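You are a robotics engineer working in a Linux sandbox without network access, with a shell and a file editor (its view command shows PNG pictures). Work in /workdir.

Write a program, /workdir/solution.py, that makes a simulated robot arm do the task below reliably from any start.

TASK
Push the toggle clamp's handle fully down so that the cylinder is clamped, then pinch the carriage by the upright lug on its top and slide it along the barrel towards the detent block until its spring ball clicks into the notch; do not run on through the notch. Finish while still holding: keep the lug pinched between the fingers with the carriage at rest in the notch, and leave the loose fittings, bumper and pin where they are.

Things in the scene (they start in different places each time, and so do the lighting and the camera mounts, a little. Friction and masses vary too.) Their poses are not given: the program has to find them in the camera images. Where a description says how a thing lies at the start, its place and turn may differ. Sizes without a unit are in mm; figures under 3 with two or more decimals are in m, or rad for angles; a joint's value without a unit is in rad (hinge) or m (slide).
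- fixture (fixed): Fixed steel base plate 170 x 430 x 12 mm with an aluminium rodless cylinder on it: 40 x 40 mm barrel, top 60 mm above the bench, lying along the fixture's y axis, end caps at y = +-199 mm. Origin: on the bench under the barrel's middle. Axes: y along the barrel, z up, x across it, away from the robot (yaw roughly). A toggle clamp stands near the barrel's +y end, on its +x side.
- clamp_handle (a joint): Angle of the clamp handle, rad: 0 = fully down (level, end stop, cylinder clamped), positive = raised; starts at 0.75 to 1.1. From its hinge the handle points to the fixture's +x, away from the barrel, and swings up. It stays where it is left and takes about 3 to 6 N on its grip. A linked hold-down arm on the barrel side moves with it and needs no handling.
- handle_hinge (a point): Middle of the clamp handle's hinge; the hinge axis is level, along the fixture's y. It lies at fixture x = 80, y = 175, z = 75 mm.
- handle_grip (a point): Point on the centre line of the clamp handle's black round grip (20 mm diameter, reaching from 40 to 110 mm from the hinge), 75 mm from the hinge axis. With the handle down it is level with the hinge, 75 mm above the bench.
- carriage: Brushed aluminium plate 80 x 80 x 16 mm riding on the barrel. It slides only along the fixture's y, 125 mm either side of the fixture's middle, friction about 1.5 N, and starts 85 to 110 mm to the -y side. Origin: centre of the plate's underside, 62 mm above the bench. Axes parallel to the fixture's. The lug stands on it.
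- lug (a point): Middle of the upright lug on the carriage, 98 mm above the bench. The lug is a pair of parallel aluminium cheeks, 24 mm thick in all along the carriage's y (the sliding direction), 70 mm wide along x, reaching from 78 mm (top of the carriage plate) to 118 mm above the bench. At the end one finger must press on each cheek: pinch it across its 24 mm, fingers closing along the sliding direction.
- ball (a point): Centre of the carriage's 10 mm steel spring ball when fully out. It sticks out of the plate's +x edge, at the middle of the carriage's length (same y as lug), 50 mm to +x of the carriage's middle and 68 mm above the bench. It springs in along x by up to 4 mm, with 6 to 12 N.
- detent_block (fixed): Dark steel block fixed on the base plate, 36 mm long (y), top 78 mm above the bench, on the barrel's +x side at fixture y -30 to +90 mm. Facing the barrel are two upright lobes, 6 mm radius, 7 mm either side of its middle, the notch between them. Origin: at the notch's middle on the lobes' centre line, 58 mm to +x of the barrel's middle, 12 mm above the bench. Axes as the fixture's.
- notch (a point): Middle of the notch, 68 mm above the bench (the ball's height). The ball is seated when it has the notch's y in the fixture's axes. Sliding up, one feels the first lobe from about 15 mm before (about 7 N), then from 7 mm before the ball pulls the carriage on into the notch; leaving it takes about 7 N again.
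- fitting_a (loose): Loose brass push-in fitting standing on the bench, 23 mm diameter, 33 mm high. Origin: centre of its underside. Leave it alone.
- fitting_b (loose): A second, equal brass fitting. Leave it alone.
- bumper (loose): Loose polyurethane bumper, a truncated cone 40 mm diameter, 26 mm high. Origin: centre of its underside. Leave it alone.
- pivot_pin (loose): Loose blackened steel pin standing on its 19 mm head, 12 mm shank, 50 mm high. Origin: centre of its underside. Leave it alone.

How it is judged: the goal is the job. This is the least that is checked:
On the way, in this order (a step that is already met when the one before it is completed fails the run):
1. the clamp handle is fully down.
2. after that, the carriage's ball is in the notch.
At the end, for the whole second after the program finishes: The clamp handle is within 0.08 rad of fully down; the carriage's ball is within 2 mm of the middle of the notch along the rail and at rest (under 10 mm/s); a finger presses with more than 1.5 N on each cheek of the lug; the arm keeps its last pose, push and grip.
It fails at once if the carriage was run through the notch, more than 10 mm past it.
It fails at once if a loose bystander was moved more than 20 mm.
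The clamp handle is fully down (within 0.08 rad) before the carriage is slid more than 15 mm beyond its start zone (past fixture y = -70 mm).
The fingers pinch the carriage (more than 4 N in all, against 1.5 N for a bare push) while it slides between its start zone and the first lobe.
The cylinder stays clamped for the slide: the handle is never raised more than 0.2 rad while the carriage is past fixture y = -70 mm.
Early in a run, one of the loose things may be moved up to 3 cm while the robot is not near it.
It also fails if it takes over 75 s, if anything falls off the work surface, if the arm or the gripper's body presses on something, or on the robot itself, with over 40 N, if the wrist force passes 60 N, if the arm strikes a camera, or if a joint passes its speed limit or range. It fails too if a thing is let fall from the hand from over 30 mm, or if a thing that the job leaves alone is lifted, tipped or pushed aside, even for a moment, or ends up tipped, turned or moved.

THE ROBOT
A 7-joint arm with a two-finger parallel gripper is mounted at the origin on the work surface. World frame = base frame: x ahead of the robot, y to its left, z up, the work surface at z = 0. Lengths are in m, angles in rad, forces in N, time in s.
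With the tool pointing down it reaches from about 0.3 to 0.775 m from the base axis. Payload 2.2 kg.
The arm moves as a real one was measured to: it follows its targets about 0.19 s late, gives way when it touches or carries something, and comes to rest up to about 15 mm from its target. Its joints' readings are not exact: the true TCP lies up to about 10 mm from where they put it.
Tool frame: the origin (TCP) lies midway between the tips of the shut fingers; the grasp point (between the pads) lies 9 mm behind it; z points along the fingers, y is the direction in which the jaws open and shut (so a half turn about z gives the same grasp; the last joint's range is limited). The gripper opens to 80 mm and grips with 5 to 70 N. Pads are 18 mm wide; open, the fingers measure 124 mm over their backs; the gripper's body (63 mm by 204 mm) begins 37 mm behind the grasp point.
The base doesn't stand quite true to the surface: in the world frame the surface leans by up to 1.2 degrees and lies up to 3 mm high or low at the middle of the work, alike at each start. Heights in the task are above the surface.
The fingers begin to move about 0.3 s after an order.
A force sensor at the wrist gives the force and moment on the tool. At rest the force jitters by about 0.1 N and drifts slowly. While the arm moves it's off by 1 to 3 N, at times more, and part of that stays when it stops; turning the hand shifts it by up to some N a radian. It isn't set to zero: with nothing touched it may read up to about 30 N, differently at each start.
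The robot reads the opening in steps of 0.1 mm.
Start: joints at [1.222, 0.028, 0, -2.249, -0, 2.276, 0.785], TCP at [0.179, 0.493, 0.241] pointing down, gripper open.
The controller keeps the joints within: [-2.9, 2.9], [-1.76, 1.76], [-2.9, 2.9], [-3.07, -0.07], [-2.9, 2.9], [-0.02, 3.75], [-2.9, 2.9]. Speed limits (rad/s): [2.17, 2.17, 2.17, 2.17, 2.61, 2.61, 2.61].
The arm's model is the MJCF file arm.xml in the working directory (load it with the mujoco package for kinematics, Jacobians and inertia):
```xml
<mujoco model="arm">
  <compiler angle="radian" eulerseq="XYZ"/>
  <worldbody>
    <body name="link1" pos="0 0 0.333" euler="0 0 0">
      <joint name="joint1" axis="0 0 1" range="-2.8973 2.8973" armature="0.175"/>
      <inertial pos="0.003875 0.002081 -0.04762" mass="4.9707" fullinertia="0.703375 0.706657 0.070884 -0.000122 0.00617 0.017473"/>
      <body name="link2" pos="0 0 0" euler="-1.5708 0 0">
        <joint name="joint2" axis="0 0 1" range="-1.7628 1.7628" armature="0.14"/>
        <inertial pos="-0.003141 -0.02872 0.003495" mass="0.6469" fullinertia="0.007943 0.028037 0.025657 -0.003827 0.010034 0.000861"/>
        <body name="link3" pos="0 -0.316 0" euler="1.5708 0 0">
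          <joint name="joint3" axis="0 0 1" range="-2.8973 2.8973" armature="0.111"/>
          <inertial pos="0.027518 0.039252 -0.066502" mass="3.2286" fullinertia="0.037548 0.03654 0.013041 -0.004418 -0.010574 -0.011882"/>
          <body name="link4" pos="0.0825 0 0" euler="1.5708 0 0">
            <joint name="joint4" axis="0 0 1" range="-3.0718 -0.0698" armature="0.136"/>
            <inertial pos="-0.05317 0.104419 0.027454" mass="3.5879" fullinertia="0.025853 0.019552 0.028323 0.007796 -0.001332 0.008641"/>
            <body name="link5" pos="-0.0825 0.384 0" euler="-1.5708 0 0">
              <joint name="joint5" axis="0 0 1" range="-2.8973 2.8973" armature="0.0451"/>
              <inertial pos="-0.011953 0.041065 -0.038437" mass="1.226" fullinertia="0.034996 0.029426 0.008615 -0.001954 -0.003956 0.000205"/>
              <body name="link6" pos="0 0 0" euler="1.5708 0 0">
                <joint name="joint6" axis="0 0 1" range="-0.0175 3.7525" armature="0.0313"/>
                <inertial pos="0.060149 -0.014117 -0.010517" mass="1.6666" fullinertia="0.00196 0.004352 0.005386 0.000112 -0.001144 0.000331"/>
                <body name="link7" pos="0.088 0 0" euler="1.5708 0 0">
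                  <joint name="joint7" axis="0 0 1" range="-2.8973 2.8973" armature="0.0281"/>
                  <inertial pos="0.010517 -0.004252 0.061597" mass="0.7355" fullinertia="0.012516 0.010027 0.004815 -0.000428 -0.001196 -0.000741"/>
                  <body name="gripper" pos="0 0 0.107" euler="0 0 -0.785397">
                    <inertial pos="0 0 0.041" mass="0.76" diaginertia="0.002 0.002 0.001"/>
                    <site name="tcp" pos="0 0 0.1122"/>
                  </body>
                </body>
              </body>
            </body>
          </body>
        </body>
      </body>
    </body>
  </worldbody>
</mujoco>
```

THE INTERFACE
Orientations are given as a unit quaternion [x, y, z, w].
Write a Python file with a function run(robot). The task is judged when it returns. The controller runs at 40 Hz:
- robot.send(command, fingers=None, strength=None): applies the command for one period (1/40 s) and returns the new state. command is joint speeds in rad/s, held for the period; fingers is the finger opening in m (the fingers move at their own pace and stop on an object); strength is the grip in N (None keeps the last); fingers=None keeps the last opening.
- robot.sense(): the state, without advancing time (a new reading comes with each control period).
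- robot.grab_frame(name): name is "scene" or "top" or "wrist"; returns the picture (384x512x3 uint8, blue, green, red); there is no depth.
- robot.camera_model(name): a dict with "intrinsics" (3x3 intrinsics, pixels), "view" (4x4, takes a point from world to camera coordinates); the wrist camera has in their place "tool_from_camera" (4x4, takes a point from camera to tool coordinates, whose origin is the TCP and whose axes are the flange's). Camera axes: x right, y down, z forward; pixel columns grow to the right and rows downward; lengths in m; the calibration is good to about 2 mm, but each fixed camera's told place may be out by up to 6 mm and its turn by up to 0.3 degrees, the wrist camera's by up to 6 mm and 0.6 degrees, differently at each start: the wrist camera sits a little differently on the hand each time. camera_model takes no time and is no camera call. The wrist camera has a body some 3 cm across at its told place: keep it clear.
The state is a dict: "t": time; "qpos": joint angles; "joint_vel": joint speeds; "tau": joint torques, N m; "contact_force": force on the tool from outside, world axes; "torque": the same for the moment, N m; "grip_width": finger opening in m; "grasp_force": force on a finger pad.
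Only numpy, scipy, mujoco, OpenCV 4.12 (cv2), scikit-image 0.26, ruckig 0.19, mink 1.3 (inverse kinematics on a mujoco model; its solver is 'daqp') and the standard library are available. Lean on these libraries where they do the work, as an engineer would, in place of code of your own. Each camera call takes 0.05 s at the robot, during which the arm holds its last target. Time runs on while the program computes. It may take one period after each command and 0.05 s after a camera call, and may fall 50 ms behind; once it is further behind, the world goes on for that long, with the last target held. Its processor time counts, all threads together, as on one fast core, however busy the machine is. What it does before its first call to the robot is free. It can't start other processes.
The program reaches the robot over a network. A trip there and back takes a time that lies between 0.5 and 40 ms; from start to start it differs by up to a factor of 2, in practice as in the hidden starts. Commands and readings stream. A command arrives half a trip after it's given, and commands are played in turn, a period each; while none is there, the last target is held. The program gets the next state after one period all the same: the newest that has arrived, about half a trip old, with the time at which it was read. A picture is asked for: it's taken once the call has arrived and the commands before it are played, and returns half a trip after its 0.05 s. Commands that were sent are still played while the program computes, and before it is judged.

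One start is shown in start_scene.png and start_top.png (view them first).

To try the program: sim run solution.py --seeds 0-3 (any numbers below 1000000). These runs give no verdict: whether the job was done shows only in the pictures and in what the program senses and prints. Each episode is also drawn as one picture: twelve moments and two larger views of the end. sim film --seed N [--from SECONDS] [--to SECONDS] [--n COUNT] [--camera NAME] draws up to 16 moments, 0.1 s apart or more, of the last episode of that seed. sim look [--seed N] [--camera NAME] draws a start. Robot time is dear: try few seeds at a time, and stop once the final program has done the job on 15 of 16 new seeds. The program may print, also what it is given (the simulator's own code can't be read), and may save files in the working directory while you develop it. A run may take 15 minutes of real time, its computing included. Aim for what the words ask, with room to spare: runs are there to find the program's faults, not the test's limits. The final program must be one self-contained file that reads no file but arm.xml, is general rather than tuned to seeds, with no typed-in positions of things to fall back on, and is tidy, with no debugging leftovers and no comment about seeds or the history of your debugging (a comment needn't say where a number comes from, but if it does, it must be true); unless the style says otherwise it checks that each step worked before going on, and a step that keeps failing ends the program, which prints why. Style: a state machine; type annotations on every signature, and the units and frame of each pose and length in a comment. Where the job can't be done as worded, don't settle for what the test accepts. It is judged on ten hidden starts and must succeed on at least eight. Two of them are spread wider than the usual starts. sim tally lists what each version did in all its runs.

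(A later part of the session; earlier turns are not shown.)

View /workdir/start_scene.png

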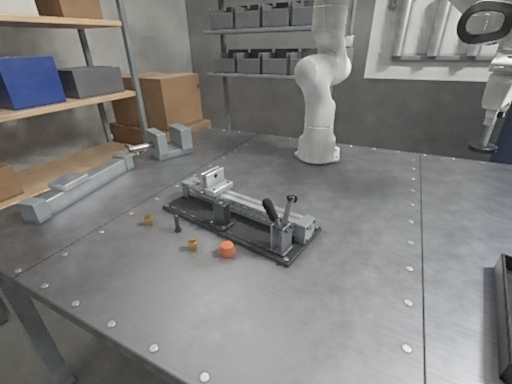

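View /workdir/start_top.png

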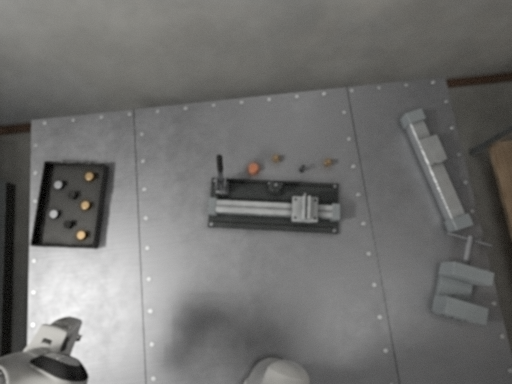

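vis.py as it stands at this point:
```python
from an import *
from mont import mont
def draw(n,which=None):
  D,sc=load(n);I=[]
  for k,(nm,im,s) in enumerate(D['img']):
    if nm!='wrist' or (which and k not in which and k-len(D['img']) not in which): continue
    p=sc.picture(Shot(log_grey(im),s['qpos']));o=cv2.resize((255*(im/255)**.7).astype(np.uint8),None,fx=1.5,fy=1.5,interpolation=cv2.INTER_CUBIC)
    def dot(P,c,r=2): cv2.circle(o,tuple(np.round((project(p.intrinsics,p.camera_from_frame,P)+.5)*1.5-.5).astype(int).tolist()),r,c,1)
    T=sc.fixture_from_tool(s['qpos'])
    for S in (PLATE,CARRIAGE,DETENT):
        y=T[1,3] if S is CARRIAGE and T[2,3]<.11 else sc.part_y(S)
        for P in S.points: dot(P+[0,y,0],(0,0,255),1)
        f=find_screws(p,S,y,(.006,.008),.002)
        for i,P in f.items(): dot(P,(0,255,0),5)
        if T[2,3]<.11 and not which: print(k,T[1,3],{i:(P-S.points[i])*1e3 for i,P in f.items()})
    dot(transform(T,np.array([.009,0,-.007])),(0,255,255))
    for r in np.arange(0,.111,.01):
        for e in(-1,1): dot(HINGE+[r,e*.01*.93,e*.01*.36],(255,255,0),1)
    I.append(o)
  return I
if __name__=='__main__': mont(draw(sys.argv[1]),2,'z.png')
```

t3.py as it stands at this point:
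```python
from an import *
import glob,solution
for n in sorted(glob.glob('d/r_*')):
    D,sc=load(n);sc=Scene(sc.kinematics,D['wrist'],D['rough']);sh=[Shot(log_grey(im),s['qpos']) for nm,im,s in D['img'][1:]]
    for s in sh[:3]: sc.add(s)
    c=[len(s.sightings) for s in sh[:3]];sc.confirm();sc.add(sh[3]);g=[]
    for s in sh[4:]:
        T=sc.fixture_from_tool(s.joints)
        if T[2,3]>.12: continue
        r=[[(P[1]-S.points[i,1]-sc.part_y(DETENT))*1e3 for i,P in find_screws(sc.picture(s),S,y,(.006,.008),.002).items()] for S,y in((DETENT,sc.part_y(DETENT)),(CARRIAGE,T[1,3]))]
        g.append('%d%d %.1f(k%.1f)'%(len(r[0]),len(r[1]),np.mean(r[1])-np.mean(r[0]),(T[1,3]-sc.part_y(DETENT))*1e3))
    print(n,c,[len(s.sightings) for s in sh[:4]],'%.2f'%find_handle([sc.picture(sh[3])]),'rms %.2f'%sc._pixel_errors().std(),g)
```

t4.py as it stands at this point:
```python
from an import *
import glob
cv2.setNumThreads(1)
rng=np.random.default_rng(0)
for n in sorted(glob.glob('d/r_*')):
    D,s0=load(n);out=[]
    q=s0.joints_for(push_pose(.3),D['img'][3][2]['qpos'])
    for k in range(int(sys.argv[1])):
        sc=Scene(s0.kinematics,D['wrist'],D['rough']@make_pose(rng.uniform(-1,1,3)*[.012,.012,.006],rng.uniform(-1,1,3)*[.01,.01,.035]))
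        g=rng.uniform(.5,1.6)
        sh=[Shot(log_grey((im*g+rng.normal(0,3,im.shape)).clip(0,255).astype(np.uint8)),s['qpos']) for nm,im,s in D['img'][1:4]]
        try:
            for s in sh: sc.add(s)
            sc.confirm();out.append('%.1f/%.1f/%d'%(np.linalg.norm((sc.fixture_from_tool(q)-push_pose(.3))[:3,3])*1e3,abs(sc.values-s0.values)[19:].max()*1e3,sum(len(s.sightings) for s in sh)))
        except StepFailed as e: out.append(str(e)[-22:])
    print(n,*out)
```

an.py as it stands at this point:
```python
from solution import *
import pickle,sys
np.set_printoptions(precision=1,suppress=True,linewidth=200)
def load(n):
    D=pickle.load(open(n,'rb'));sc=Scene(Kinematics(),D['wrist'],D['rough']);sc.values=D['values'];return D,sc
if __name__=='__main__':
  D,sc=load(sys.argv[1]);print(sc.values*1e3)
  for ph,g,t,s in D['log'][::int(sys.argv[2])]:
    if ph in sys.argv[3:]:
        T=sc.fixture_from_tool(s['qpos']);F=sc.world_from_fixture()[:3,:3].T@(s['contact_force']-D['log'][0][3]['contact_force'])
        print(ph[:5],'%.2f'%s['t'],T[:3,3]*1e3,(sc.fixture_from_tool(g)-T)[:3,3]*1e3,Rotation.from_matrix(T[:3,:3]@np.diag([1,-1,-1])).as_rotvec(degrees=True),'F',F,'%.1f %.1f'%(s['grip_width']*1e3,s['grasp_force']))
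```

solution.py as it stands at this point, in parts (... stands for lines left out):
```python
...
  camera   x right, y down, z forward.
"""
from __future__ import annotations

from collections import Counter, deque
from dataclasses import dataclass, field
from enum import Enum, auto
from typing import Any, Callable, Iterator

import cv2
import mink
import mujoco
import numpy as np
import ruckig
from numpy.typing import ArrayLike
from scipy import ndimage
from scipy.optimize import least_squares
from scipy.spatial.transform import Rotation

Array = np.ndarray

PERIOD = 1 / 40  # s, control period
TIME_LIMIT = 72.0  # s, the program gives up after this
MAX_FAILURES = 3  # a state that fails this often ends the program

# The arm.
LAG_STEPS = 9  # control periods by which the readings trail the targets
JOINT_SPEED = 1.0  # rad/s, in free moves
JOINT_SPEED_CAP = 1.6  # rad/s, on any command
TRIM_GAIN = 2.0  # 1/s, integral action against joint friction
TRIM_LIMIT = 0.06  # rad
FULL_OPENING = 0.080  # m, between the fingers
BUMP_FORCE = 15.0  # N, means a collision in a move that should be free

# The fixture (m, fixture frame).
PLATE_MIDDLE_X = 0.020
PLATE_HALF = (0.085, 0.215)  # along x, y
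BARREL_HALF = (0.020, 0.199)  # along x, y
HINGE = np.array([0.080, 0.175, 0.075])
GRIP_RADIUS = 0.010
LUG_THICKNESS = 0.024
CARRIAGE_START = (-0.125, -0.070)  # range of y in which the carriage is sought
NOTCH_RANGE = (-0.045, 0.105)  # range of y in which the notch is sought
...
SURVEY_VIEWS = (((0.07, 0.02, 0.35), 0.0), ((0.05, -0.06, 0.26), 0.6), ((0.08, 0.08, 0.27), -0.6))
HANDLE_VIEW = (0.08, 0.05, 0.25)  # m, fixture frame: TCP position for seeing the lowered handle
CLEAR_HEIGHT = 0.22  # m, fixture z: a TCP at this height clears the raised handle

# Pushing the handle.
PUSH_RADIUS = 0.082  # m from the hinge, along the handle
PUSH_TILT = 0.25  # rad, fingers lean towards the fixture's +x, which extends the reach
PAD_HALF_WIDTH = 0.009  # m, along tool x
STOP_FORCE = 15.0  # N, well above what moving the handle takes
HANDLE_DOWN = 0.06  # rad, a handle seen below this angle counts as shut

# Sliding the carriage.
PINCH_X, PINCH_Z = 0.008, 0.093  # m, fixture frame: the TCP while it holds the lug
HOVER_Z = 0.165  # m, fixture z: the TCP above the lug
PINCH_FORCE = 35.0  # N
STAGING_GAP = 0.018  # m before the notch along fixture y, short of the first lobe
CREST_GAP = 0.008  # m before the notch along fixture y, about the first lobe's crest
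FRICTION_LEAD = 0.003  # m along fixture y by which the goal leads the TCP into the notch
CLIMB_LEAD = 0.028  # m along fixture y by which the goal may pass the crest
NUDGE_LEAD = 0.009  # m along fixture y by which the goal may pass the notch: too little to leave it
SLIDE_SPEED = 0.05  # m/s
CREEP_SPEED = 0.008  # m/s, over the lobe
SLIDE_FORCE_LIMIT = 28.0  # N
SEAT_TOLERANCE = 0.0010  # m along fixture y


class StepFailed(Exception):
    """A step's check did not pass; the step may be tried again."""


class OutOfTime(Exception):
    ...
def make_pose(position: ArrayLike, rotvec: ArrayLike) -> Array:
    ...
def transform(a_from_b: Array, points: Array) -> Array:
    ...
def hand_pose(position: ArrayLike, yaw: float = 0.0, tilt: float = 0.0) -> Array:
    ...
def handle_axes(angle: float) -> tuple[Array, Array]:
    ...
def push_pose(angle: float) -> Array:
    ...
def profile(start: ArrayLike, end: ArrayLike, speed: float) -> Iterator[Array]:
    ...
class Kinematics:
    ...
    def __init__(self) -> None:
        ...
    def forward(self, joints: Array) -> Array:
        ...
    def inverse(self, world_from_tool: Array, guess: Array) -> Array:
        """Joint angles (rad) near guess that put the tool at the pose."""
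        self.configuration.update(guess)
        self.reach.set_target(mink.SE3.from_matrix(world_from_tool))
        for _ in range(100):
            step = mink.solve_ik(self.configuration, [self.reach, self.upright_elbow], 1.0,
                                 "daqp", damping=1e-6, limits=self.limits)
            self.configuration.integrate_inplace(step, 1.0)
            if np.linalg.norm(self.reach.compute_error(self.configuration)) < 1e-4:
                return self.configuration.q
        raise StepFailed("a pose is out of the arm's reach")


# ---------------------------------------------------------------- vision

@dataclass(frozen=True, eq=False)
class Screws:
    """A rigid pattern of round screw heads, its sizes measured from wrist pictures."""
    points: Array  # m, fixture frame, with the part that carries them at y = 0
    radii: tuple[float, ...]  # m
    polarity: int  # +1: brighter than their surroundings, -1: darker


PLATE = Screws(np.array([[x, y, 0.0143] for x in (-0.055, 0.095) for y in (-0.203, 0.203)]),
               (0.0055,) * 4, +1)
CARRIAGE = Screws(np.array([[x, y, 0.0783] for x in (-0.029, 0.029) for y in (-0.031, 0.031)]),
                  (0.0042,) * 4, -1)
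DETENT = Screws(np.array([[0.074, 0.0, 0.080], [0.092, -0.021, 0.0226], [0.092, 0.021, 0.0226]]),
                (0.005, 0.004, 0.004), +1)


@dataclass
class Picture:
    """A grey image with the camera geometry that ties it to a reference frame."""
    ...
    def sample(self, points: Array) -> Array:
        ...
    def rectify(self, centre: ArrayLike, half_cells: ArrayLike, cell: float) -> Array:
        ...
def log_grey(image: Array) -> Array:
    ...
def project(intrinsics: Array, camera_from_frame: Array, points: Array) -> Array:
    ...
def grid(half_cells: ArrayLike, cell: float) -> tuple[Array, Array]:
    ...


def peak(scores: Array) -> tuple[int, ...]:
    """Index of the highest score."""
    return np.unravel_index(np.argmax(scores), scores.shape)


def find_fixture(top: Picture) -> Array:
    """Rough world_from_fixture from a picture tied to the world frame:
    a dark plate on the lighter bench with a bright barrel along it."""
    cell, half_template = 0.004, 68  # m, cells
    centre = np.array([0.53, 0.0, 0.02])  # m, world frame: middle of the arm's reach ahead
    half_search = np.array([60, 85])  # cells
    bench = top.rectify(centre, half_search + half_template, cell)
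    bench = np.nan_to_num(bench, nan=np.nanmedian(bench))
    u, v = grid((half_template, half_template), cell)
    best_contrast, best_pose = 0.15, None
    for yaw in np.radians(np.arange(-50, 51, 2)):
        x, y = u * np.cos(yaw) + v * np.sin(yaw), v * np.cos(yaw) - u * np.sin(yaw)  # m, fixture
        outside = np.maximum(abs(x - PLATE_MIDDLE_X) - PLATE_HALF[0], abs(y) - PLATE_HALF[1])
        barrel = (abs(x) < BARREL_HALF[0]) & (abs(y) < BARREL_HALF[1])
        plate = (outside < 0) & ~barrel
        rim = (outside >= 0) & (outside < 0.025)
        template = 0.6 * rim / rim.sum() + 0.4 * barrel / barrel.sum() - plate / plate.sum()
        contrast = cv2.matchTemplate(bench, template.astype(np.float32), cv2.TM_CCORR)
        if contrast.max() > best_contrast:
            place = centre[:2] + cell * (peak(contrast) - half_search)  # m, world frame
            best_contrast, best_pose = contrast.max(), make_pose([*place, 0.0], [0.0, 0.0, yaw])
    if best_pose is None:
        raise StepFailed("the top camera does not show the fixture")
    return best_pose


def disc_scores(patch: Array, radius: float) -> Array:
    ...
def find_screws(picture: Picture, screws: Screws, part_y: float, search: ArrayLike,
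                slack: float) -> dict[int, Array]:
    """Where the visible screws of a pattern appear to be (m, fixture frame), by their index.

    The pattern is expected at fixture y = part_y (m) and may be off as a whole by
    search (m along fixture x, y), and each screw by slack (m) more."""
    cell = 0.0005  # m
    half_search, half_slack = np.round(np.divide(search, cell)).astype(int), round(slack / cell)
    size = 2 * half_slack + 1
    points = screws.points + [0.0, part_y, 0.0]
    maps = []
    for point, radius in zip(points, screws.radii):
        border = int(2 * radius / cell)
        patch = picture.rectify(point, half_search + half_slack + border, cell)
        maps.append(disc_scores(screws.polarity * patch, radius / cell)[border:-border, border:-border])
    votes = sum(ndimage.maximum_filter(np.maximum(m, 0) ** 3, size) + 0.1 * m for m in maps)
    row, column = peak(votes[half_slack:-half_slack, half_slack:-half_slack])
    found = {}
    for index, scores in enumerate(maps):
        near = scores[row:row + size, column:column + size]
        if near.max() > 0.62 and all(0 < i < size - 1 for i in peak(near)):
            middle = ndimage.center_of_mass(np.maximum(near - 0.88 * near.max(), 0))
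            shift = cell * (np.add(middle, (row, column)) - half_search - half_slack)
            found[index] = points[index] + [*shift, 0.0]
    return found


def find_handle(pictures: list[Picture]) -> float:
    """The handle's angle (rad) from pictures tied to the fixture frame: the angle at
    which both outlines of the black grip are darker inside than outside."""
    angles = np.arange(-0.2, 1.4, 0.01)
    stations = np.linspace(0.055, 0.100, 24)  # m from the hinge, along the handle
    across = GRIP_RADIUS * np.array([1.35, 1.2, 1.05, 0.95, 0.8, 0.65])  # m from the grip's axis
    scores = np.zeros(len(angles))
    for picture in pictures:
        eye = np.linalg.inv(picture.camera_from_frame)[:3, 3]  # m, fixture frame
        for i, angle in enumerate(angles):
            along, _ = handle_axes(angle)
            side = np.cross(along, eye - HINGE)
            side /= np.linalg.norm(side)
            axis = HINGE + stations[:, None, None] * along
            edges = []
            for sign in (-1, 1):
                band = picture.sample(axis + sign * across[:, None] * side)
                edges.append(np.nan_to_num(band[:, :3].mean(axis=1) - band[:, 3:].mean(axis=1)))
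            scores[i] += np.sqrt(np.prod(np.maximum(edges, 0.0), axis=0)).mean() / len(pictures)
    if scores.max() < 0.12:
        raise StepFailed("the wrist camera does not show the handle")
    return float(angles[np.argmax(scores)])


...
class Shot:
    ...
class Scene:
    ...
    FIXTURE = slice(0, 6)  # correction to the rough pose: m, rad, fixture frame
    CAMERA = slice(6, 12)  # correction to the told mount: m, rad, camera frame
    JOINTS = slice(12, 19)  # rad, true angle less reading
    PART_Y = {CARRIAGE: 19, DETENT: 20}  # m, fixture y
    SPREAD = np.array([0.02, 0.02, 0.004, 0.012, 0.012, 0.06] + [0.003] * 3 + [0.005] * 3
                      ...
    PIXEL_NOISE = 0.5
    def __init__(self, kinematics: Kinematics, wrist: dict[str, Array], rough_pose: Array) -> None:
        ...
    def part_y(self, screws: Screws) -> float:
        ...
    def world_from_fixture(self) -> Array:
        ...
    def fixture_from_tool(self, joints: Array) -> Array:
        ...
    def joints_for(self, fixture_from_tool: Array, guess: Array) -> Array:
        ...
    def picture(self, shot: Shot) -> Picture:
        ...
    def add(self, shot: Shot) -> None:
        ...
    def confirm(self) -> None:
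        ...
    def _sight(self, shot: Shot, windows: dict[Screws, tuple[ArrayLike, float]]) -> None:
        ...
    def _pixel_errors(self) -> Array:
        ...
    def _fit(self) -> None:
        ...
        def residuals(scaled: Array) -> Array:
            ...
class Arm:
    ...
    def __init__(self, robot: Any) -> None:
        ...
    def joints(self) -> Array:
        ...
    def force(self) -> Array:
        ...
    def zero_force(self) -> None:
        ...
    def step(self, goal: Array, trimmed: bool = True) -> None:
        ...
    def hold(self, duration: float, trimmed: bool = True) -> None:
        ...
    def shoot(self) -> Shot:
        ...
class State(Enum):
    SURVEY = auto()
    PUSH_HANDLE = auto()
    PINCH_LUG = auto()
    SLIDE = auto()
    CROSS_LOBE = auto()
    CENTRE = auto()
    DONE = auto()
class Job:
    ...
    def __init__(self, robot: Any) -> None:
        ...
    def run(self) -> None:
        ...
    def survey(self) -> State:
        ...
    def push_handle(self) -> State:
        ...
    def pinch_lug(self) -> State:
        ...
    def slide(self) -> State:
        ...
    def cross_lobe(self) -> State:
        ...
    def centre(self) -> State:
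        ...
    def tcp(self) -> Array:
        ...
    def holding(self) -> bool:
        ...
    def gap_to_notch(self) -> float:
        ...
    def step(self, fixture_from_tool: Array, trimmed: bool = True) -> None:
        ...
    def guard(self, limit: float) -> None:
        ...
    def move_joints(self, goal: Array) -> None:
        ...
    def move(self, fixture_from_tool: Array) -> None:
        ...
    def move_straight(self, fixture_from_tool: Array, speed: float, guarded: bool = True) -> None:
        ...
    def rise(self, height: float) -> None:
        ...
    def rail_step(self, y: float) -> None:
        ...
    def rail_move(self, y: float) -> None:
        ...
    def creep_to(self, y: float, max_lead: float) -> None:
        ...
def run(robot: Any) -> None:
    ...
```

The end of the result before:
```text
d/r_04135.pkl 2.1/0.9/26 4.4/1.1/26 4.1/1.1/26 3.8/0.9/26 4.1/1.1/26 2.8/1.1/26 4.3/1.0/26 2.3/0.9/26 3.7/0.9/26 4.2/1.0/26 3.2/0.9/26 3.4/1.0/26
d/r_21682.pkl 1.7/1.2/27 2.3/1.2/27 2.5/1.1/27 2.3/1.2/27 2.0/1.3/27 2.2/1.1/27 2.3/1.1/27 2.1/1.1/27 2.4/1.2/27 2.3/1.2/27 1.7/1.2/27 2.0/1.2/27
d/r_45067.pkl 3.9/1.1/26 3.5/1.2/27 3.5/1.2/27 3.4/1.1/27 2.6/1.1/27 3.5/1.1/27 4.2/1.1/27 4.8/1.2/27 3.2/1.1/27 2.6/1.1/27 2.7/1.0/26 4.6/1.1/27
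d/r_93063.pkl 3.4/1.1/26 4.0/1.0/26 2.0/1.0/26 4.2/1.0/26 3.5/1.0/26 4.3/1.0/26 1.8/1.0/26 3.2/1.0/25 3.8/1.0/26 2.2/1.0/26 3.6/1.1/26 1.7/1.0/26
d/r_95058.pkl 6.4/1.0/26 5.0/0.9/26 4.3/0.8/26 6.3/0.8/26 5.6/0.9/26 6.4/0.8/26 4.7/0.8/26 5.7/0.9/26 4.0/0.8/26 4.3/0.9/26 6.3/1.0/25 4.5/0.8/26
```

```bash
cd /workdir; sed -n '/^class Job/,$p' solution.py; cat solution.py devtail.py > dev.py; mkdir -p d/old; mv d/r_* d/old; sim run dev.py --seeds 4-7
```

```text
class Job:
    """The state machine: each state does a step, checks it and returns the next state."""

    def __init__(self, robot: Any) -> None:
        self.kinematics = Kinematics()
        self.robot = robot
        self.arm = Arm(robot)
        self.home = self.arm.joints  # rad, leaves the top camera a free view
        self.scene: Scene
        self.handle_angle = 0.0  # rad, as last seen
        self.rail_goal = 0.0  # m, fixture y to which the pinching TCP is sent

    def run(self) -> None:
        """Go through the states, trying a failed one again a few times."""
        steps: dict[State, Callable[[], State]] = {
            State.SURVEY: self.survey, State.PUSH_HANDLE: self.push_handle,
            State.PINCH_LUG: self.pinch_lug, State.SLIDE: self.slide,
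            State.CROSS_LOBE: self.cross_lobe, State.CENTRE: self.centre}
        state, failures = State.SURVEY, Counter()
        while state is not State.DONE:
            try:
                state = steps[state]()
            except StepFailed as failure:
                failures[state] += 1
                print(f"{state.name} failed: {failure}")
                if failures[state] == MAX_FAILURES:
                    print(f"Giving up: {state.name} failed {MAX_FAILURES} times.")
                    return
            except OutOfTime:
                print(f"Giving up: out of time in {state.name}.")
                return
        print("Done: the clamp is shut and the carriage is held in the notch.")

    # States.

    def survey(self) -> State:
        """Find the fixture roughly from above, then closely with the wrist camera."""
        self.move_joints(self.home)
        top = self.robot.camera_model("top")
        rough_pose = find_fixture(Picture(log_grey(self.robot.grab_frame("top")),
                                          np.asarray(top["intrinsics"]), np.asarray(top["view"])))
        self.scene = Scene(self.kinematics, self.robot.camera_model("wrist"), rough_pose)
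        for position, yaw in SURVEY_VIEWS:
            self.move(hand_pose(position, yaw))
            self.scene.add(self.arm.shoot())
        self.scene.confirm()
        self.handle_angle = find_handle([self.scene.picture(shot) for shot in self.scene.shots])
        print(f"Handle at {self.handle_angle:.2f} rad, "
              f"carriage at y = {self.scene.part_y(CARRIAGE) * 1e3:.1f} mm, "
              f"notch at y = {self.scene.part_y(DETENT) * 1e3:.1f} mm.")
        return State.PUSH_HANDLE

    def push_handle(self) -> State:
        """Press the grip along its arc with shut fingers; feel the end stop, then look."""
        start = self.handle_angle + 0.18  # rad, leaves a gap above the grip
        self.arm.opening = 0.0
        self.rise(CLEAR_HEIGHT)
        above = push_pose(start)
        above[2, 3] = CLEAR_HEIGHT
        self.move(above)
        self.arm.hold(0.5)
        self.arm.zero_force()
        self.move_straight(push_pose(start), 0.10)
        self.arm.hold(0.5)
        self.arm.zero_force()
        angle, pressure = start, 0.0  # rad, N
        while angle > -0.25 and pressure < STOP_FORCE:
            angle -= PERIOD * np.interp(angle, [0.05, 0.3], [0.15, 0.45])
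            self.step(push_pose(angle))
            pressure = np.linalg.norm(self.arm.force)
        self.arm.hold(0.2, trimmed=False)
        self.move_straight(push_pose(max(angle, 0.0) + 0.3), 0.08, guarded=False)
        self.rise(CLEAR_HEIGHT)
        self.arm.opening = FULL_OPENING
        self.move(hand_pose(HANDLE_VIEW, tilt=PUSH_TILT))
        self.scene.add(self.arm.shoot())
        self.handle_angle = find_handle([self.scene.picture(self.scene.shots[-1])])
        outcome = f"pressed with {pressure:.0f} N and seen at {self.handle_angle:.2f} rad"
        if pressure < STOP_FORCE or self.handle_angle > HANDLE_DOWN:
            raise StepFailed(f"the handle may not be down: {outcome}")
        print(f"Handle down: {outcome}.")
        return State.PINCH_LUG

    def pinch_lug(self) -> State:
        """Lower the open fingers either side of the lug and shut them."""
        lug_y = self.scene.part_y(CARRIAGE)  # m, fixture y
        self.arm.opening = FULL_OPENING
        if self.tcp()[2] < HOVER_Z - 0.02:
            self.arm.hold(0.8, trimmed=False)
            self.rise(HOVER_Z)
        self.move(hand_pose((PINCH_X, lug_y, HOVER_Z)))
        self.arm.hold(0.5)
        self.arm.zero_force()
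        self.rail_goal = lug_y
        self.move_straight(hand_pose((PINCH_X, lug_y, PINCH_Z)), 0.07)
        self.arm.hold(0.6)
        self.arm.zero_force()
        self.arm.opening = 0.0
        self.arm.hold(0.6)
        self.arm.hold(0.8, trimmed=False)
        if not self.holding():
            raise StepFailed(f"no lug between the fingers at {self.arm.state['grip_width'] * 1e3:.1f} mm")
        return State.SLIDE

    def slide(self) -> State:
        """Bring the carriage up to just short of the first lobe."""
        staging_y = self.scene.part_y(DETENT) - STAGING_GAP  # m, fixture y
        self.rail_move(staging_y)
        if not self.holding() or abs(self.tcp()[1] - staging_y) > 0.020:
            raise StepFailed("the carriage did not follow along the barrel")
        return State.CROSS_LOBE

    def cross_lobe(self) -> State:
        """Creep up the first lobe and ease off at its crest, where the ball starts to pull."""
        gap = self.gap_to_notch()
        seat_y = self.tcp()[1] + gap  # m, fixture y of the TCP with the ball seated
        if gap > CREST_GAP:
            self.creep_to(seat_y - CREST_GAP, CLIMB_LEAD)
        self.rail_move(seat_y + FRICTION_LEAD)
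        if seat_y - self.tcp()[1] > CREST_GAP:
            raise StepFailed("the ball did not get over the first lobe")
        return State.CENTRE

    def centre(self) -> State:
        """Take the push off so that the ball centres itself; if it is seen not to, nudge it."""
        self.rail_move(self.tcp()[1])
        gap = self.gap_to_notch()
        outcome = f"seen {-gap * 1e3:+.1f} mm from the middle of the notch"
        if abs(gap) > SEAT_TOLERANCE:
            nudge = gap - np.sign(gap) * SEAT_TOLERANCE / 2  # m along fixture y
            self.creep_to(self.tcp()[1] + nudge, NUDGE_LEAD)
            self.rail_move(self.tcp()[1])
            raise StepFailed(f"the ball was {outcome}")
        if not self.holding():
            raise StepFailed("the lug slipped from the fingers")
        print(f"Ball seated: {outcome}.")
        return State.DONE

    # Sensing.

    def tcp(self) -> Array:
        """Measured TCP position (m, fixture frame)."""
        return self.scene.fixture_from_tool(self.arm.joints)[:3, 3]

    def holding(self) -> bool:
        """Whether the fingers press on something as thick as the lug."""
        state = self.arm.state
        return abs(state["grip_width"] - LUG_THICKNESS) < 0.004 and state["grasp_force"] > 5.0

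    def gap_to_notch(self) -> float:
        """Notch less carriage position (m along fixture y), both from one wrist picture."""
        picture = self.scene.picture(self.arm.shoot())
        places = []
        for screws, expected_y in ((DETENT, self.scene.part_y(DETENT)), (CARRIAGE, self.tcp()[1])):
            found = find_screws(picture, screws, expected_y, (0.006, 0.008), 0.002)
            if not found:
                raise StepFailed("the wrist camera does not show both carriage and detent block")
            places.append(np.mean([point[1] - screws.points[i, 1] for i, point in found.items()]))
        return float(places[0] - places[1])

    # Moves.

    def step(self, fixture_from_tool: Array, trimmed: bool = True) -> None:
        """Head for a nearby tool pose for one period."""
        self.arm.step(self.scene.joints_for(fixture_from_tool, self.arm.goal), trimmed)

    def guard(self, limit: float) -> None:
        """Stop pushing and fail the step if the tool feels more than limit (N)."""
        force = np.linalg.norm(self.arm.force)
        if force > limit:
            for joints in profile(self.arm.goal, self.arm.joints, JOINT_SPEED):
                self.arm.step(joints, trimmed=False)
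            self.arm.hold(0.5, trimmed=False)
            self.rail_goal = self.scene.fixture_from_tool(self.arm.goal)[1, 3]
            raise StepFailed(f"the hand met {force:.0f} N")

    def move_joints(self, goal: Array) -> None:
        """Move through free space to the given joint readings (rad)."""
        for joints in profile(self.arm.goal, goal, JOINT_SPEED):
            self.arm.step(joints, trimmed=False)

    def move(self, fixture_from_tool: Array) -> None:
        """Move through free space to a tool pose."""
        self.move_joints(self.scene.joints_for(fixture_from_tool, self.arm.goal))
        self.arm.hold(0.4, trimmed=False)

    def move_straight(self, fixture_from_tool: Array, speed: float, guarded: bool = True) -> None:
        """Move in a line at speed (m/s) to a pose with the hand's present orientation."""
        pose = fixture_from_tool.copy()
        start = self.scene.fixture_from_tool(self.arm.goal)[:3, 3]  # m, fixture frame
        for position in profile(start, fixture_from_tool[:3, 3], speed):
            pose[:3, 3] = position
            self.step(pose)
            if guarded:
                self.guard(BUMP_FORCE)

    def rise(self, height: float) -> None:
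        """Lift the TCP straight up to at least height (m, fixture z)."""
        pose = self.scene.fixture_from_tool(self.arm.goal)
        if pose[2, 3] < height:
            pose[2, 3] = height
            self.move_straight(pose, 0.18, guarded=False)

    def rail_step(self, y: float) -> None:
        """Send the pinching TCP to fixture y (m) for one period."""
        self.rail_goal = y
        self.step(hand_pose((PINCH_X, y, PINCH_Z)), trimmed=False)
        self.guard(SLIDE_FORCE_LIMIT)

    def rail_move(self, y: float) -> None:
        """Send the pinching TCP to fixture y (m) and let it settle."""
        for position, in profile([self.rail_goal], [y], SLIDE_SPEED):
            self.rail_step(position)
        self.arm.hold(0.5, trimmed=False)

    def creep_to(self, y: float, max_lead: float) -> None:
        """Lead the pinching TCP on until it is measured at fixture y (m), or until its goal
        lies max_lead (m) beyond that, which bounds the push."""
        direction = np.sign(y - self.tcp()[1])
        while direction * (y - self.tcp()[1]) > 0 and direction * (self.rail_goal - y) < max_lead:
            self.rail_step(self.rail_goal + direction * CREEP_SPEED * PERIOD)


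def run(robot: Any) -> None:
    """Do the job."""
    Job(robot).run()
seed 4: ran (34.96 s, 0.71 s of it while the program computed)
  peaks (forces smoothed over 0.04 s; joint_speed as a share of its limit): {'wrist_N': 17.67, 'joint_speed': 0.48}
  printed:
    Handle at 1.06 rad, carriage at y = -96.2 mm, notch at y = 15.5 mm.
    Handle down: pressed with 15 N and seen at 0.01 rad.
    Ball seated: seen +0.3 mm from the middle of the notch.
    Done: the clamp is shut and the carriage is held in the notch.
    d/r_21682.pkl [502.   8.] yaw -10 [11, 9, 7, 5] rms 0.19 max 0.62 grip 0.023944 35.0 [-1.7 -1.8  3.5]
seed 5: ran (29.19 s, 0.72 s of it while the program computed)
  peaks (forces smoothed over 0.04 s; joint_speed as a share of its limit): {'wrist_N': 19.37, 'joint_speed': 0.47}
  printed:
    Handle at 0.76 rad, carriage at y = -85.2 mm, notch at y = 16.2 mm.
    Handle down: pressed with 15 N and seen at -0.01 rad.
    CROSS_LOBE failed: the wrist camera does not show both carriage and detent block
    CROSS_LOBE failed: the wrist camera does not show both carriage and detent block
    CROSS_LOBE failed: the wrist camera does not show both carriage and detent block
    Giving up: CROSS_LOBE failed 3 times.
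    d/r_50986.pkl [542. -92.] yaw -6 [10, 9, 6, 5] rms 0.17 max 0.49 grip 0.023944 35.0 [-3.9 -0.9  2. ]
seed 6: ran (36.78 s, 0.75 s of it while the program computed)
  peaks (forces smoothed over 0.04 s; joint_speed as a share of its limit): {'wrist_N': 17.14, 'joint_speed': 0.48}
  printed:
    Handle at 0.99 rad, carriage at y = -107.2 mm, notch at y = 46.0 mm.
    Handle down: pressed with 15 N and seen at 0.01 rad.
    Ball seated: seen -0.0 mm from the middle of the notch.
    Done: the clamp is shut and the carriage is held in the notch.
    d/r_91471.pkl [ 498. -104.] yaw -2 [11, 9, 6, 5] rms 0.20 max 0.90 grip 0.023944 35.0 [-1.3 -1.2 -1.3]
seed 7: ran (37.02 s, 0.74 s of it while the program computed)
  peaks (forces smoothed over 0.04 s; joint_speed as a share of its limit): {'wrist_N': 17.49, 'joint_speed': 0.48}
  printed:
    Handle at 1.03 rad, carriage at y = -98.3 mm, notch at y = 74.9 mm.
    Handle down: pressed with 15 N and seen at -0.01 rad.
    Ball seated: seen -0.2 mm from the middle of the notch.
    Done: the clamp is shut and the carriage is held in the notch.
    d/r_18053.pkl [482. -24.] yaw -6 [11, 8, 7, 6] rms 0.16 max 0.43 grip 0.023944 35.0 [-2.5 -1.8  4.2]
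seed 4 drawn, picture: /workdir/pics/film_13_4.png
seed 5 drawn, picture: /workdir/pics/film_13_5.png
seed 6 drawn, picture: /workdir/pics/film_13_6.png
seed 7 drawn, picture: /workdir/pics/film_13_7.png
4 run
```

```bash
cd /workdir; python vis.py d/r_50986.pkl
```

View /workdir/z.png

```text
5 -0.007199429954782791 {}
5 -0.007199429954782791 {}
5 -0.007199429954782791 {0: array([-0.1, 16.5,  0. ]), 1: array([ 0.1, 16.3,  0. ]), 2: array([-0.1, 16.4,  0. ])}
6 -0.007203869430740264 {}
6 -0.007203869430740264 {}
6 -0.007203869430740264 {0: array([-0.1, 16.5,  0. ]), 1: array([ 0.1, 16.3,  0. ]), 2: array([-0.1, 16.4,  0. ])}
7 -0.007199044188046879 {}
7 -0.007199044188046879 {}
7 -0.007199044188046879 {0: array([-0. , 16.5,  0. ]), 1: array([ 0.1, 16.3,  0. ]), 2: array([-0.1, 16.4,  0. ])}
```

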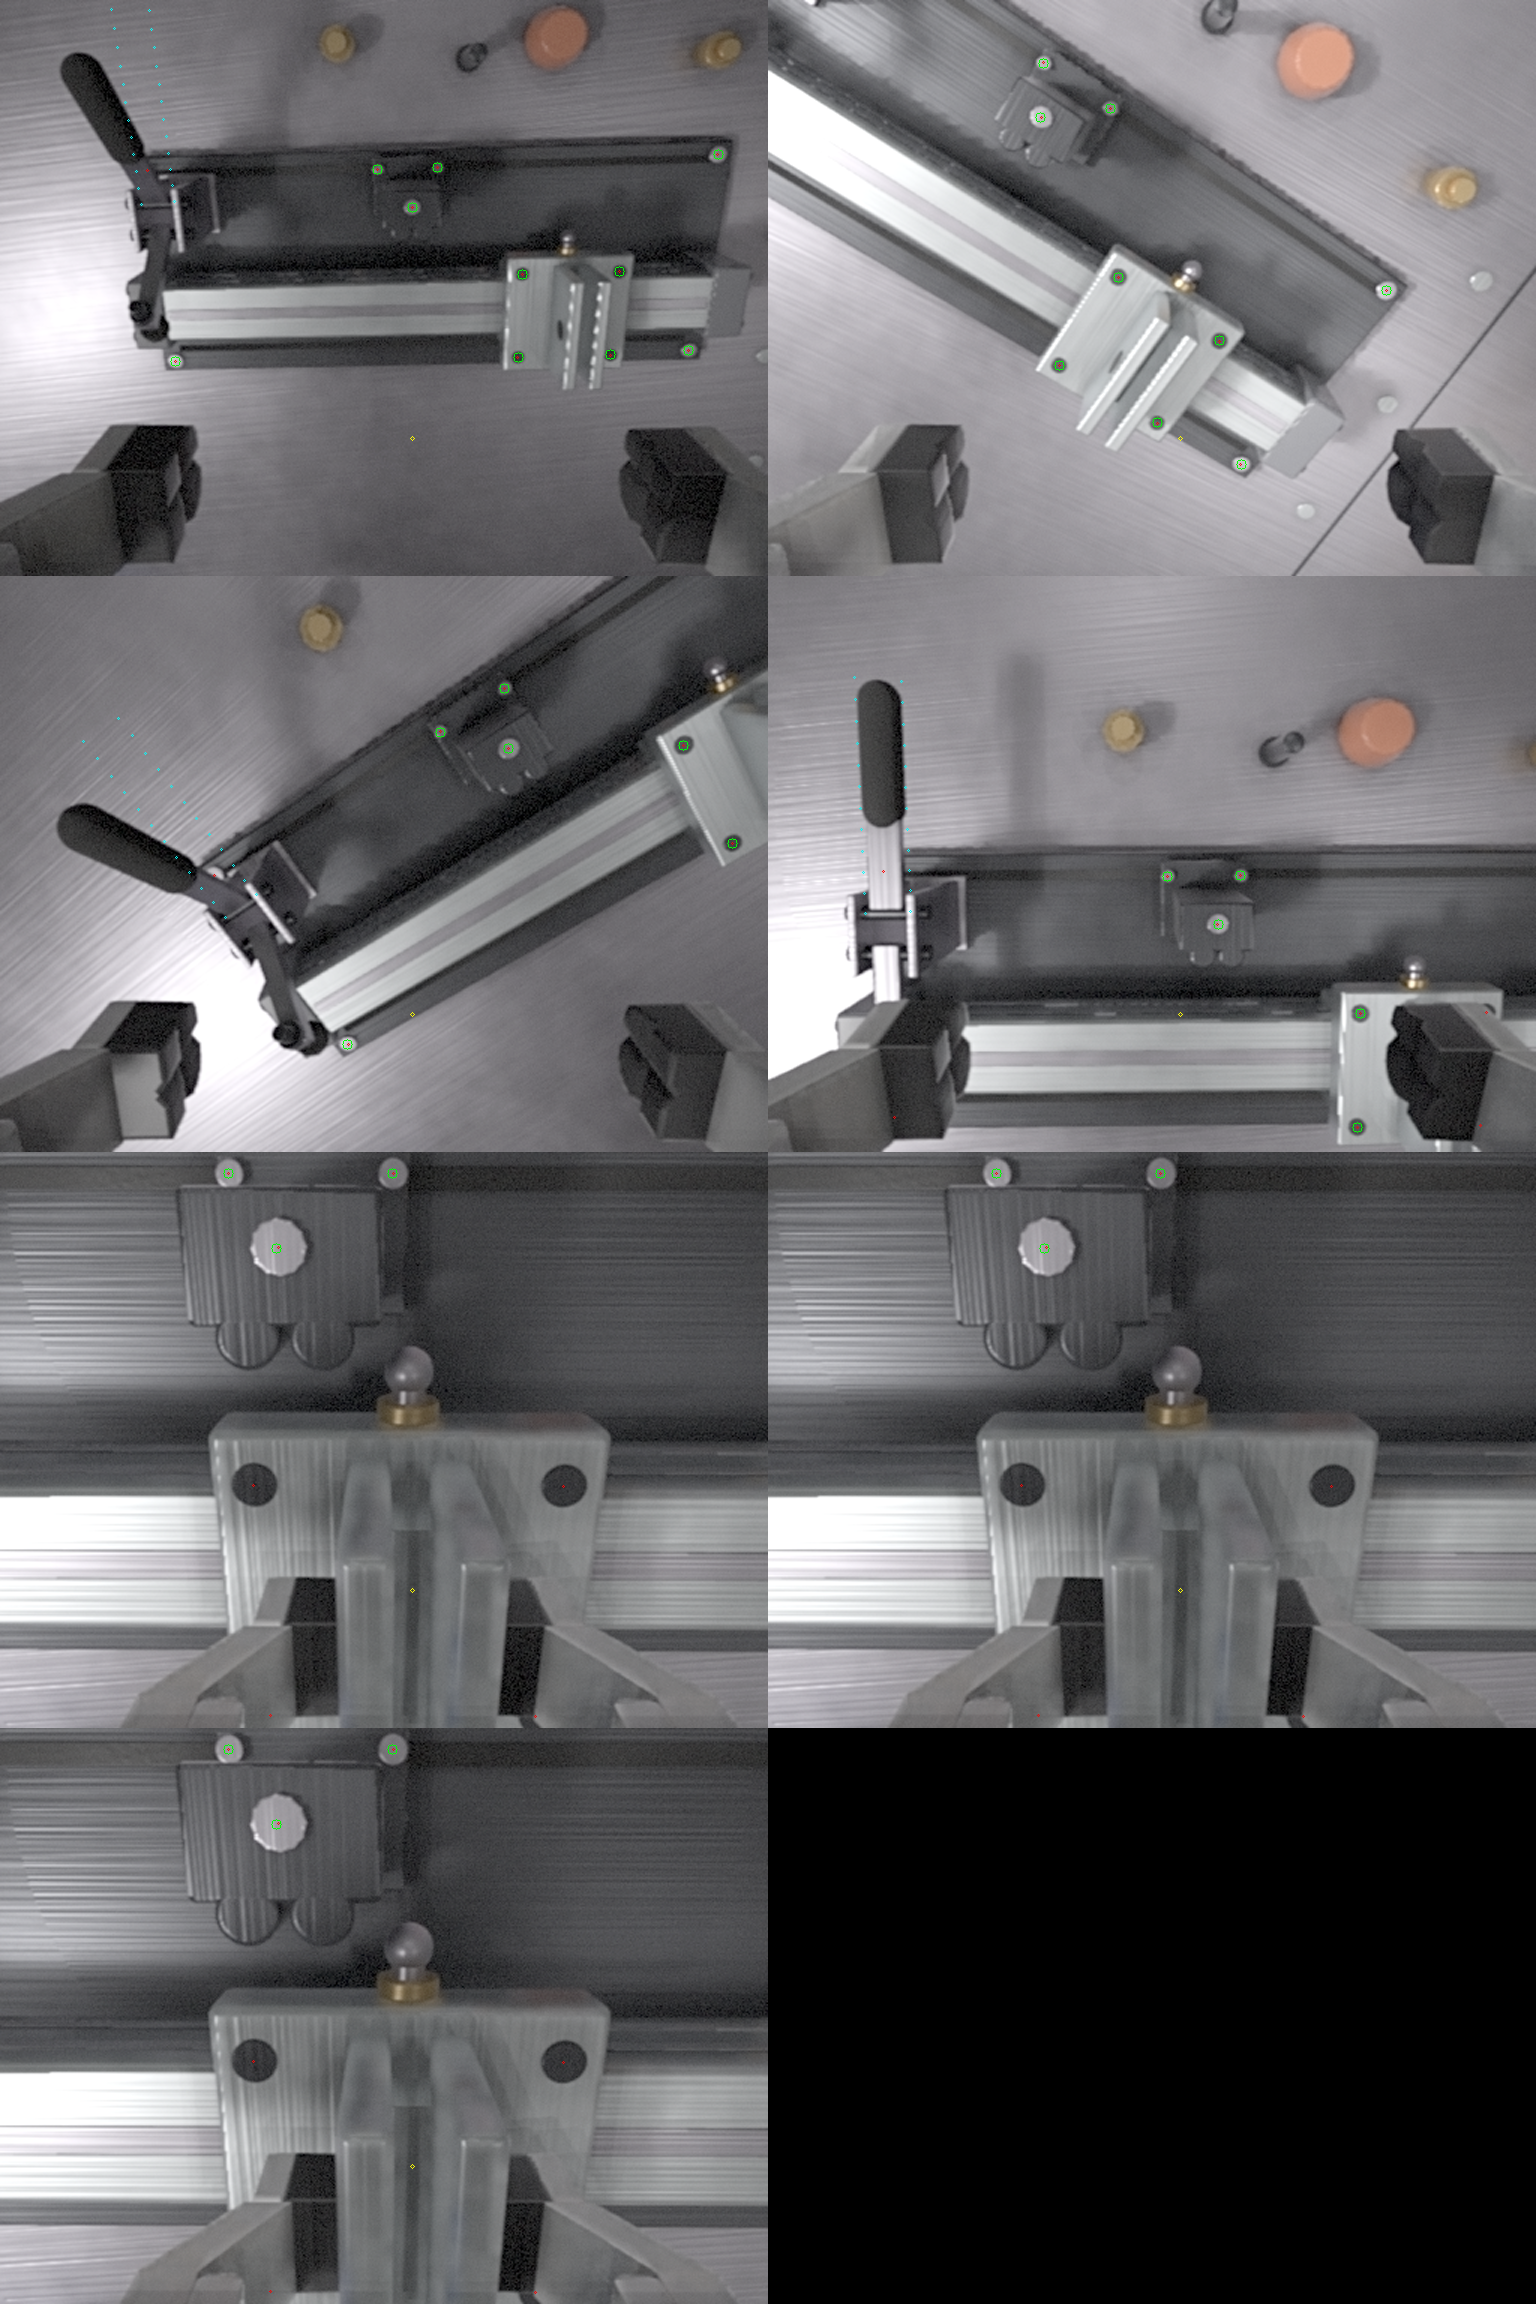

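```bash
cd /workdir; cat > ed.py <<'E'
s=open('solution.py').read()
def rep(a,b):
    global s
    assert s.count(a)==1,a
    s=s.replace(a,b)
a=s.index('    half_search, half_slack = np');b=s.index('def find_handle')
s=s[:a]+'''    half_search = np.round(np.add(search, slack) / cell).astype(int)  # cells
    points = screws.points + [0.0, part_y, 0.0]
    discs = []  # score, screw index, shift from the expected place (m along fixture x, y)
    for index, (point, radius) in enumerate(zip(points, screws.radii)):
        border = int(2 * radius / cell)
        patch = picture.rectify(point, half_search + border, cell)
        scores = disc_scores(screws.polarity * patch, radius / cell)
        for row, column in peak_local_max(scores, 6, threshold_abs=0.62, exclude_border=border):
            cap = scores[row - 3:row + 4, column - 3:column + 4] - 0.88 * scores[row, column]
            middle = np.add(ndimage.center_of_mass(np.maximum(cap, 0)), (row - 3, column - 3))
            discs.append((scores[row, column], index, cell * (middle - half_search - border)))
    discs.sort(key=itemgetter(0))  # so that a screw's best disc overwrites its others below
    best_total, found = 0.0, {}
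    for _, _, anchor in discs:
        group = {index: (score, shift) for score, index, shift in discs
                 if np.linalg.norm(shift - anchor) < 2 * slack}
        total = sum(score ** 3 for score, _ in group.values())
        if total > best_total:
            best_total = total
            found = {index: points[index] + [*shift, 0.0] for index, (_, shift) in group.items()}
    return found


'''+s[b:]
rep("from typing import","from operator import itemgetter\nfrom typing import")
rep("import Rotation\n","import Rotation\nfrom skimage.feature import peak_local_max\n")
a=s.index('def peak(');b=s.index('def find_fixture');s=s[:a]+s[b:]
rep("            place = centre[:2] + cell * (peak(contrast) - half_search)","            peak = np.unravel_index(np.argmax(contrast), contrast.shape)\n            place = centre[:2] + cell * (peak - half_search)")
rep("DETENT = Screws(","BALL_SIDE = Screws(CARRIAGE.points[2:], CARRIAGE.radii[2:], -1)  # in view while the lug is held\nDETENT = Screws(")
rep("(CARRIAGE, self.tcp()[1])","(BALL_SIDE, self.tcp()[1])")
rep("STOP_FORCE = 15.0  # N, well above what moving the handle takes","STOP_FORCE = 12.0  # N square to the handle, well above what moving it takes")
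rep("SLIDE_FORCE_LIMIT = 28.0  # N\n","")
rep("self.guard(SLIDE_FORCE_LIMIT)","self.guard(FORCE_LIMIT)")
rep("should be free\n","should be free\nFORCE_LIMIT = 28.0  # N, ends a push or a slide\n")
rep('''            pressure = np.linalg.norm(self.arm.force)
''','''            force = self.scene.world_from_fixture()[:3, :3].T @ self.arm.force  # N, fixture axes
            pressure = force @ handle_axes(max(angle, 0.0))[1]
            if np.linalg.norm(force) > FORCE_LIMIT:
                break
''')
rep('''            raise StepFailed(f"no lug between the fingers at {self.arm.state['grip_width'] * 1e3:.1f} mm")''','''            raise StepFailed("the fingers did not shut on the lug")''')
open('solution.py','w').write(s)
E
python ed.py; cp -n d/old/r_* d/; sed -i 's/(CARRIAGE,T/(BALL_SIDE,T/' t3.py; python t3.py; python t4.py 6
cat > t5.py <<'E'
from an import *
K=Kinematics();D,_=load('d/r_50986.pkl');q0=D['log'][0][1]
for x in (.36,.42,.56,.60,.63):
  for y in (-.28,0,.15):
    o=[]
    for yaw in (-.45,0,.45):
        sc=Scene(K,D['wrist'],make_pose([x,y,0],[0,0,yaw]));q=q0;bad=[]
        ab=push_pose(1.);ab[2,3]=.22;ac=push_pose(.3);ac[2,3]=.22
        for i,p in enumerate([hand_pose(*v) for v in SURVEY_VIEWS]+[ab,push_pose(1.2),push_pose(-.1),ac,hand_pose(HANDLE_VIEW,tilt=PUSH_TILT),hand_pose((0,-.11,.165)),hand_pose((0,-.11,.09)),hand_pose((0,.11,.09))]):
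            try:q=sc.joints_for(p,q)
            except StepFailed: bad.append(i)
        o.append(bad)
    print(x,y,o)
E
python t5.py
```

```text
d/r_04135.pkl [11, 9, 6] [11, 9, 6, 5] -0.02 rms 0.23 ['32 -26.2(k-24.9)', '32 0.4(k1.9)', '32 -0.5(k1.0)']
d/r_18053.pkl [11, 9, 7] [11, 8, 7, 6] -0.01 rms 0.16 ['32 -25.0(k-24.4)', '32 -0.2(k0.6)']
d/r_21682.pkl [11, 9, 7] [11, 9, 7, 5] 0.01 rms 0.19 ['32 -24.1(k-24.1)', '32 0.3(k0.2)']
d/r_45067.pkl [11, 9, 7] [11, 9, 7, 6] -0.01 rms 0.31 ['32 -22.8(k-23.0)', '32 -0.2(k-0.3)', '32 -0.3(k-0.5)']
d/r_50986.pkl [10, 9, 6] [10, 9, 6, 5] -0.01 rms 0.17 ['32 -23.9(k-23.5)', '32 -23.9(k-23.5)', '32 -23.9(k-23.5)']
d/r_91471.pkl [11, 9, 6] [11, 9, 6, 5] 0.01 rms 0.20 ['32 -25.5(k-24.0)', '32 -0.0(k1.4)']
d/r_93063.pkl [11, 9, 6] [11, 9, 6, 4] -0.02 rms 0.31 ['32 -24.6(k-24.4)', '32 0.3(k0.4)', '32 -0.2(k-0.1)']
d/r_95058.pkl [11, 8, 7] [11, 8, 7, 4] -0.03 rms 0.41 ['32 -27.9(k-26.7)', '32 1.1(k2.2)']
d/r_04135.pkl 2.2/0.9/26 4.4/1.1/26 4.1/1.1/26 3.8/0.9/26 4.1/1.1/26 2.8/1.1/26
d/r_18053.pkl 2.1/0.1/26 1.6/0.1/26 2.3/0.3/27 2.0/0.1/26 1.5/0.1/26 2.0/0.3/27
d/r_21682.pkl 4.1/0.1/27 5.1/0.1/27 5.5/0.1/27 3.3/0.2/27 3.3/0.2/27 3.7/0.1/27
d/r_45067.pkl 2.9/1.1/27 4.4/1.1/27 2.6/1.1/27 4.1/1.2/27 3.1/1.1/27 3.4/1.2/27
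d/r_50986.pkl 2.3/0.1/25 2.2/0.1/25 2.6/0.0/25 2.7/0.2/25 3.3/0.1/25 2.4/0.1/25
d/r_91471.pkl 3.0/0.1/26 3.7/0.1/26 2.2/0.0/26 2.0/0.0/26 1.9/0.1/26 3.4/0.0/26
d/r_93063.pkl 3.4/1.1/26 4.0/1.0/26 2.0/1.0/26 4.2/1.0/26 3.5/1.0/26 4.3/1.0/26
d/r_95058.pkl 4.0/0.9/26 5.4/0.9/26 5.9/0.9/26 4.5/0.9/26 5.9/0.9/26 3.8/0.8/26
0.36 -0.28 [[], [], []]
0.36 0 [[], [], []]
0.36 0.15 [[9], [], []]
0.42 -0.28 [[], [], []]
0.42 0 [[], [], []]
0.42 0.15 [[], [], []]
0.56 -0.28 [[], [], []]
0.56 0 [[], [], []]
0.56 0.15 [[], [], []]
0.6 -0.28 [[], [], []]
0.6 0 [[], [], []]
0.6 0.15 [[5, 6], [], []]
0.63 -0.28 [[5, 6], [], []]
0.63 0 [[5, 6], [], []]
0.63 0.15 [[3, 5, 6], [5], []]
```

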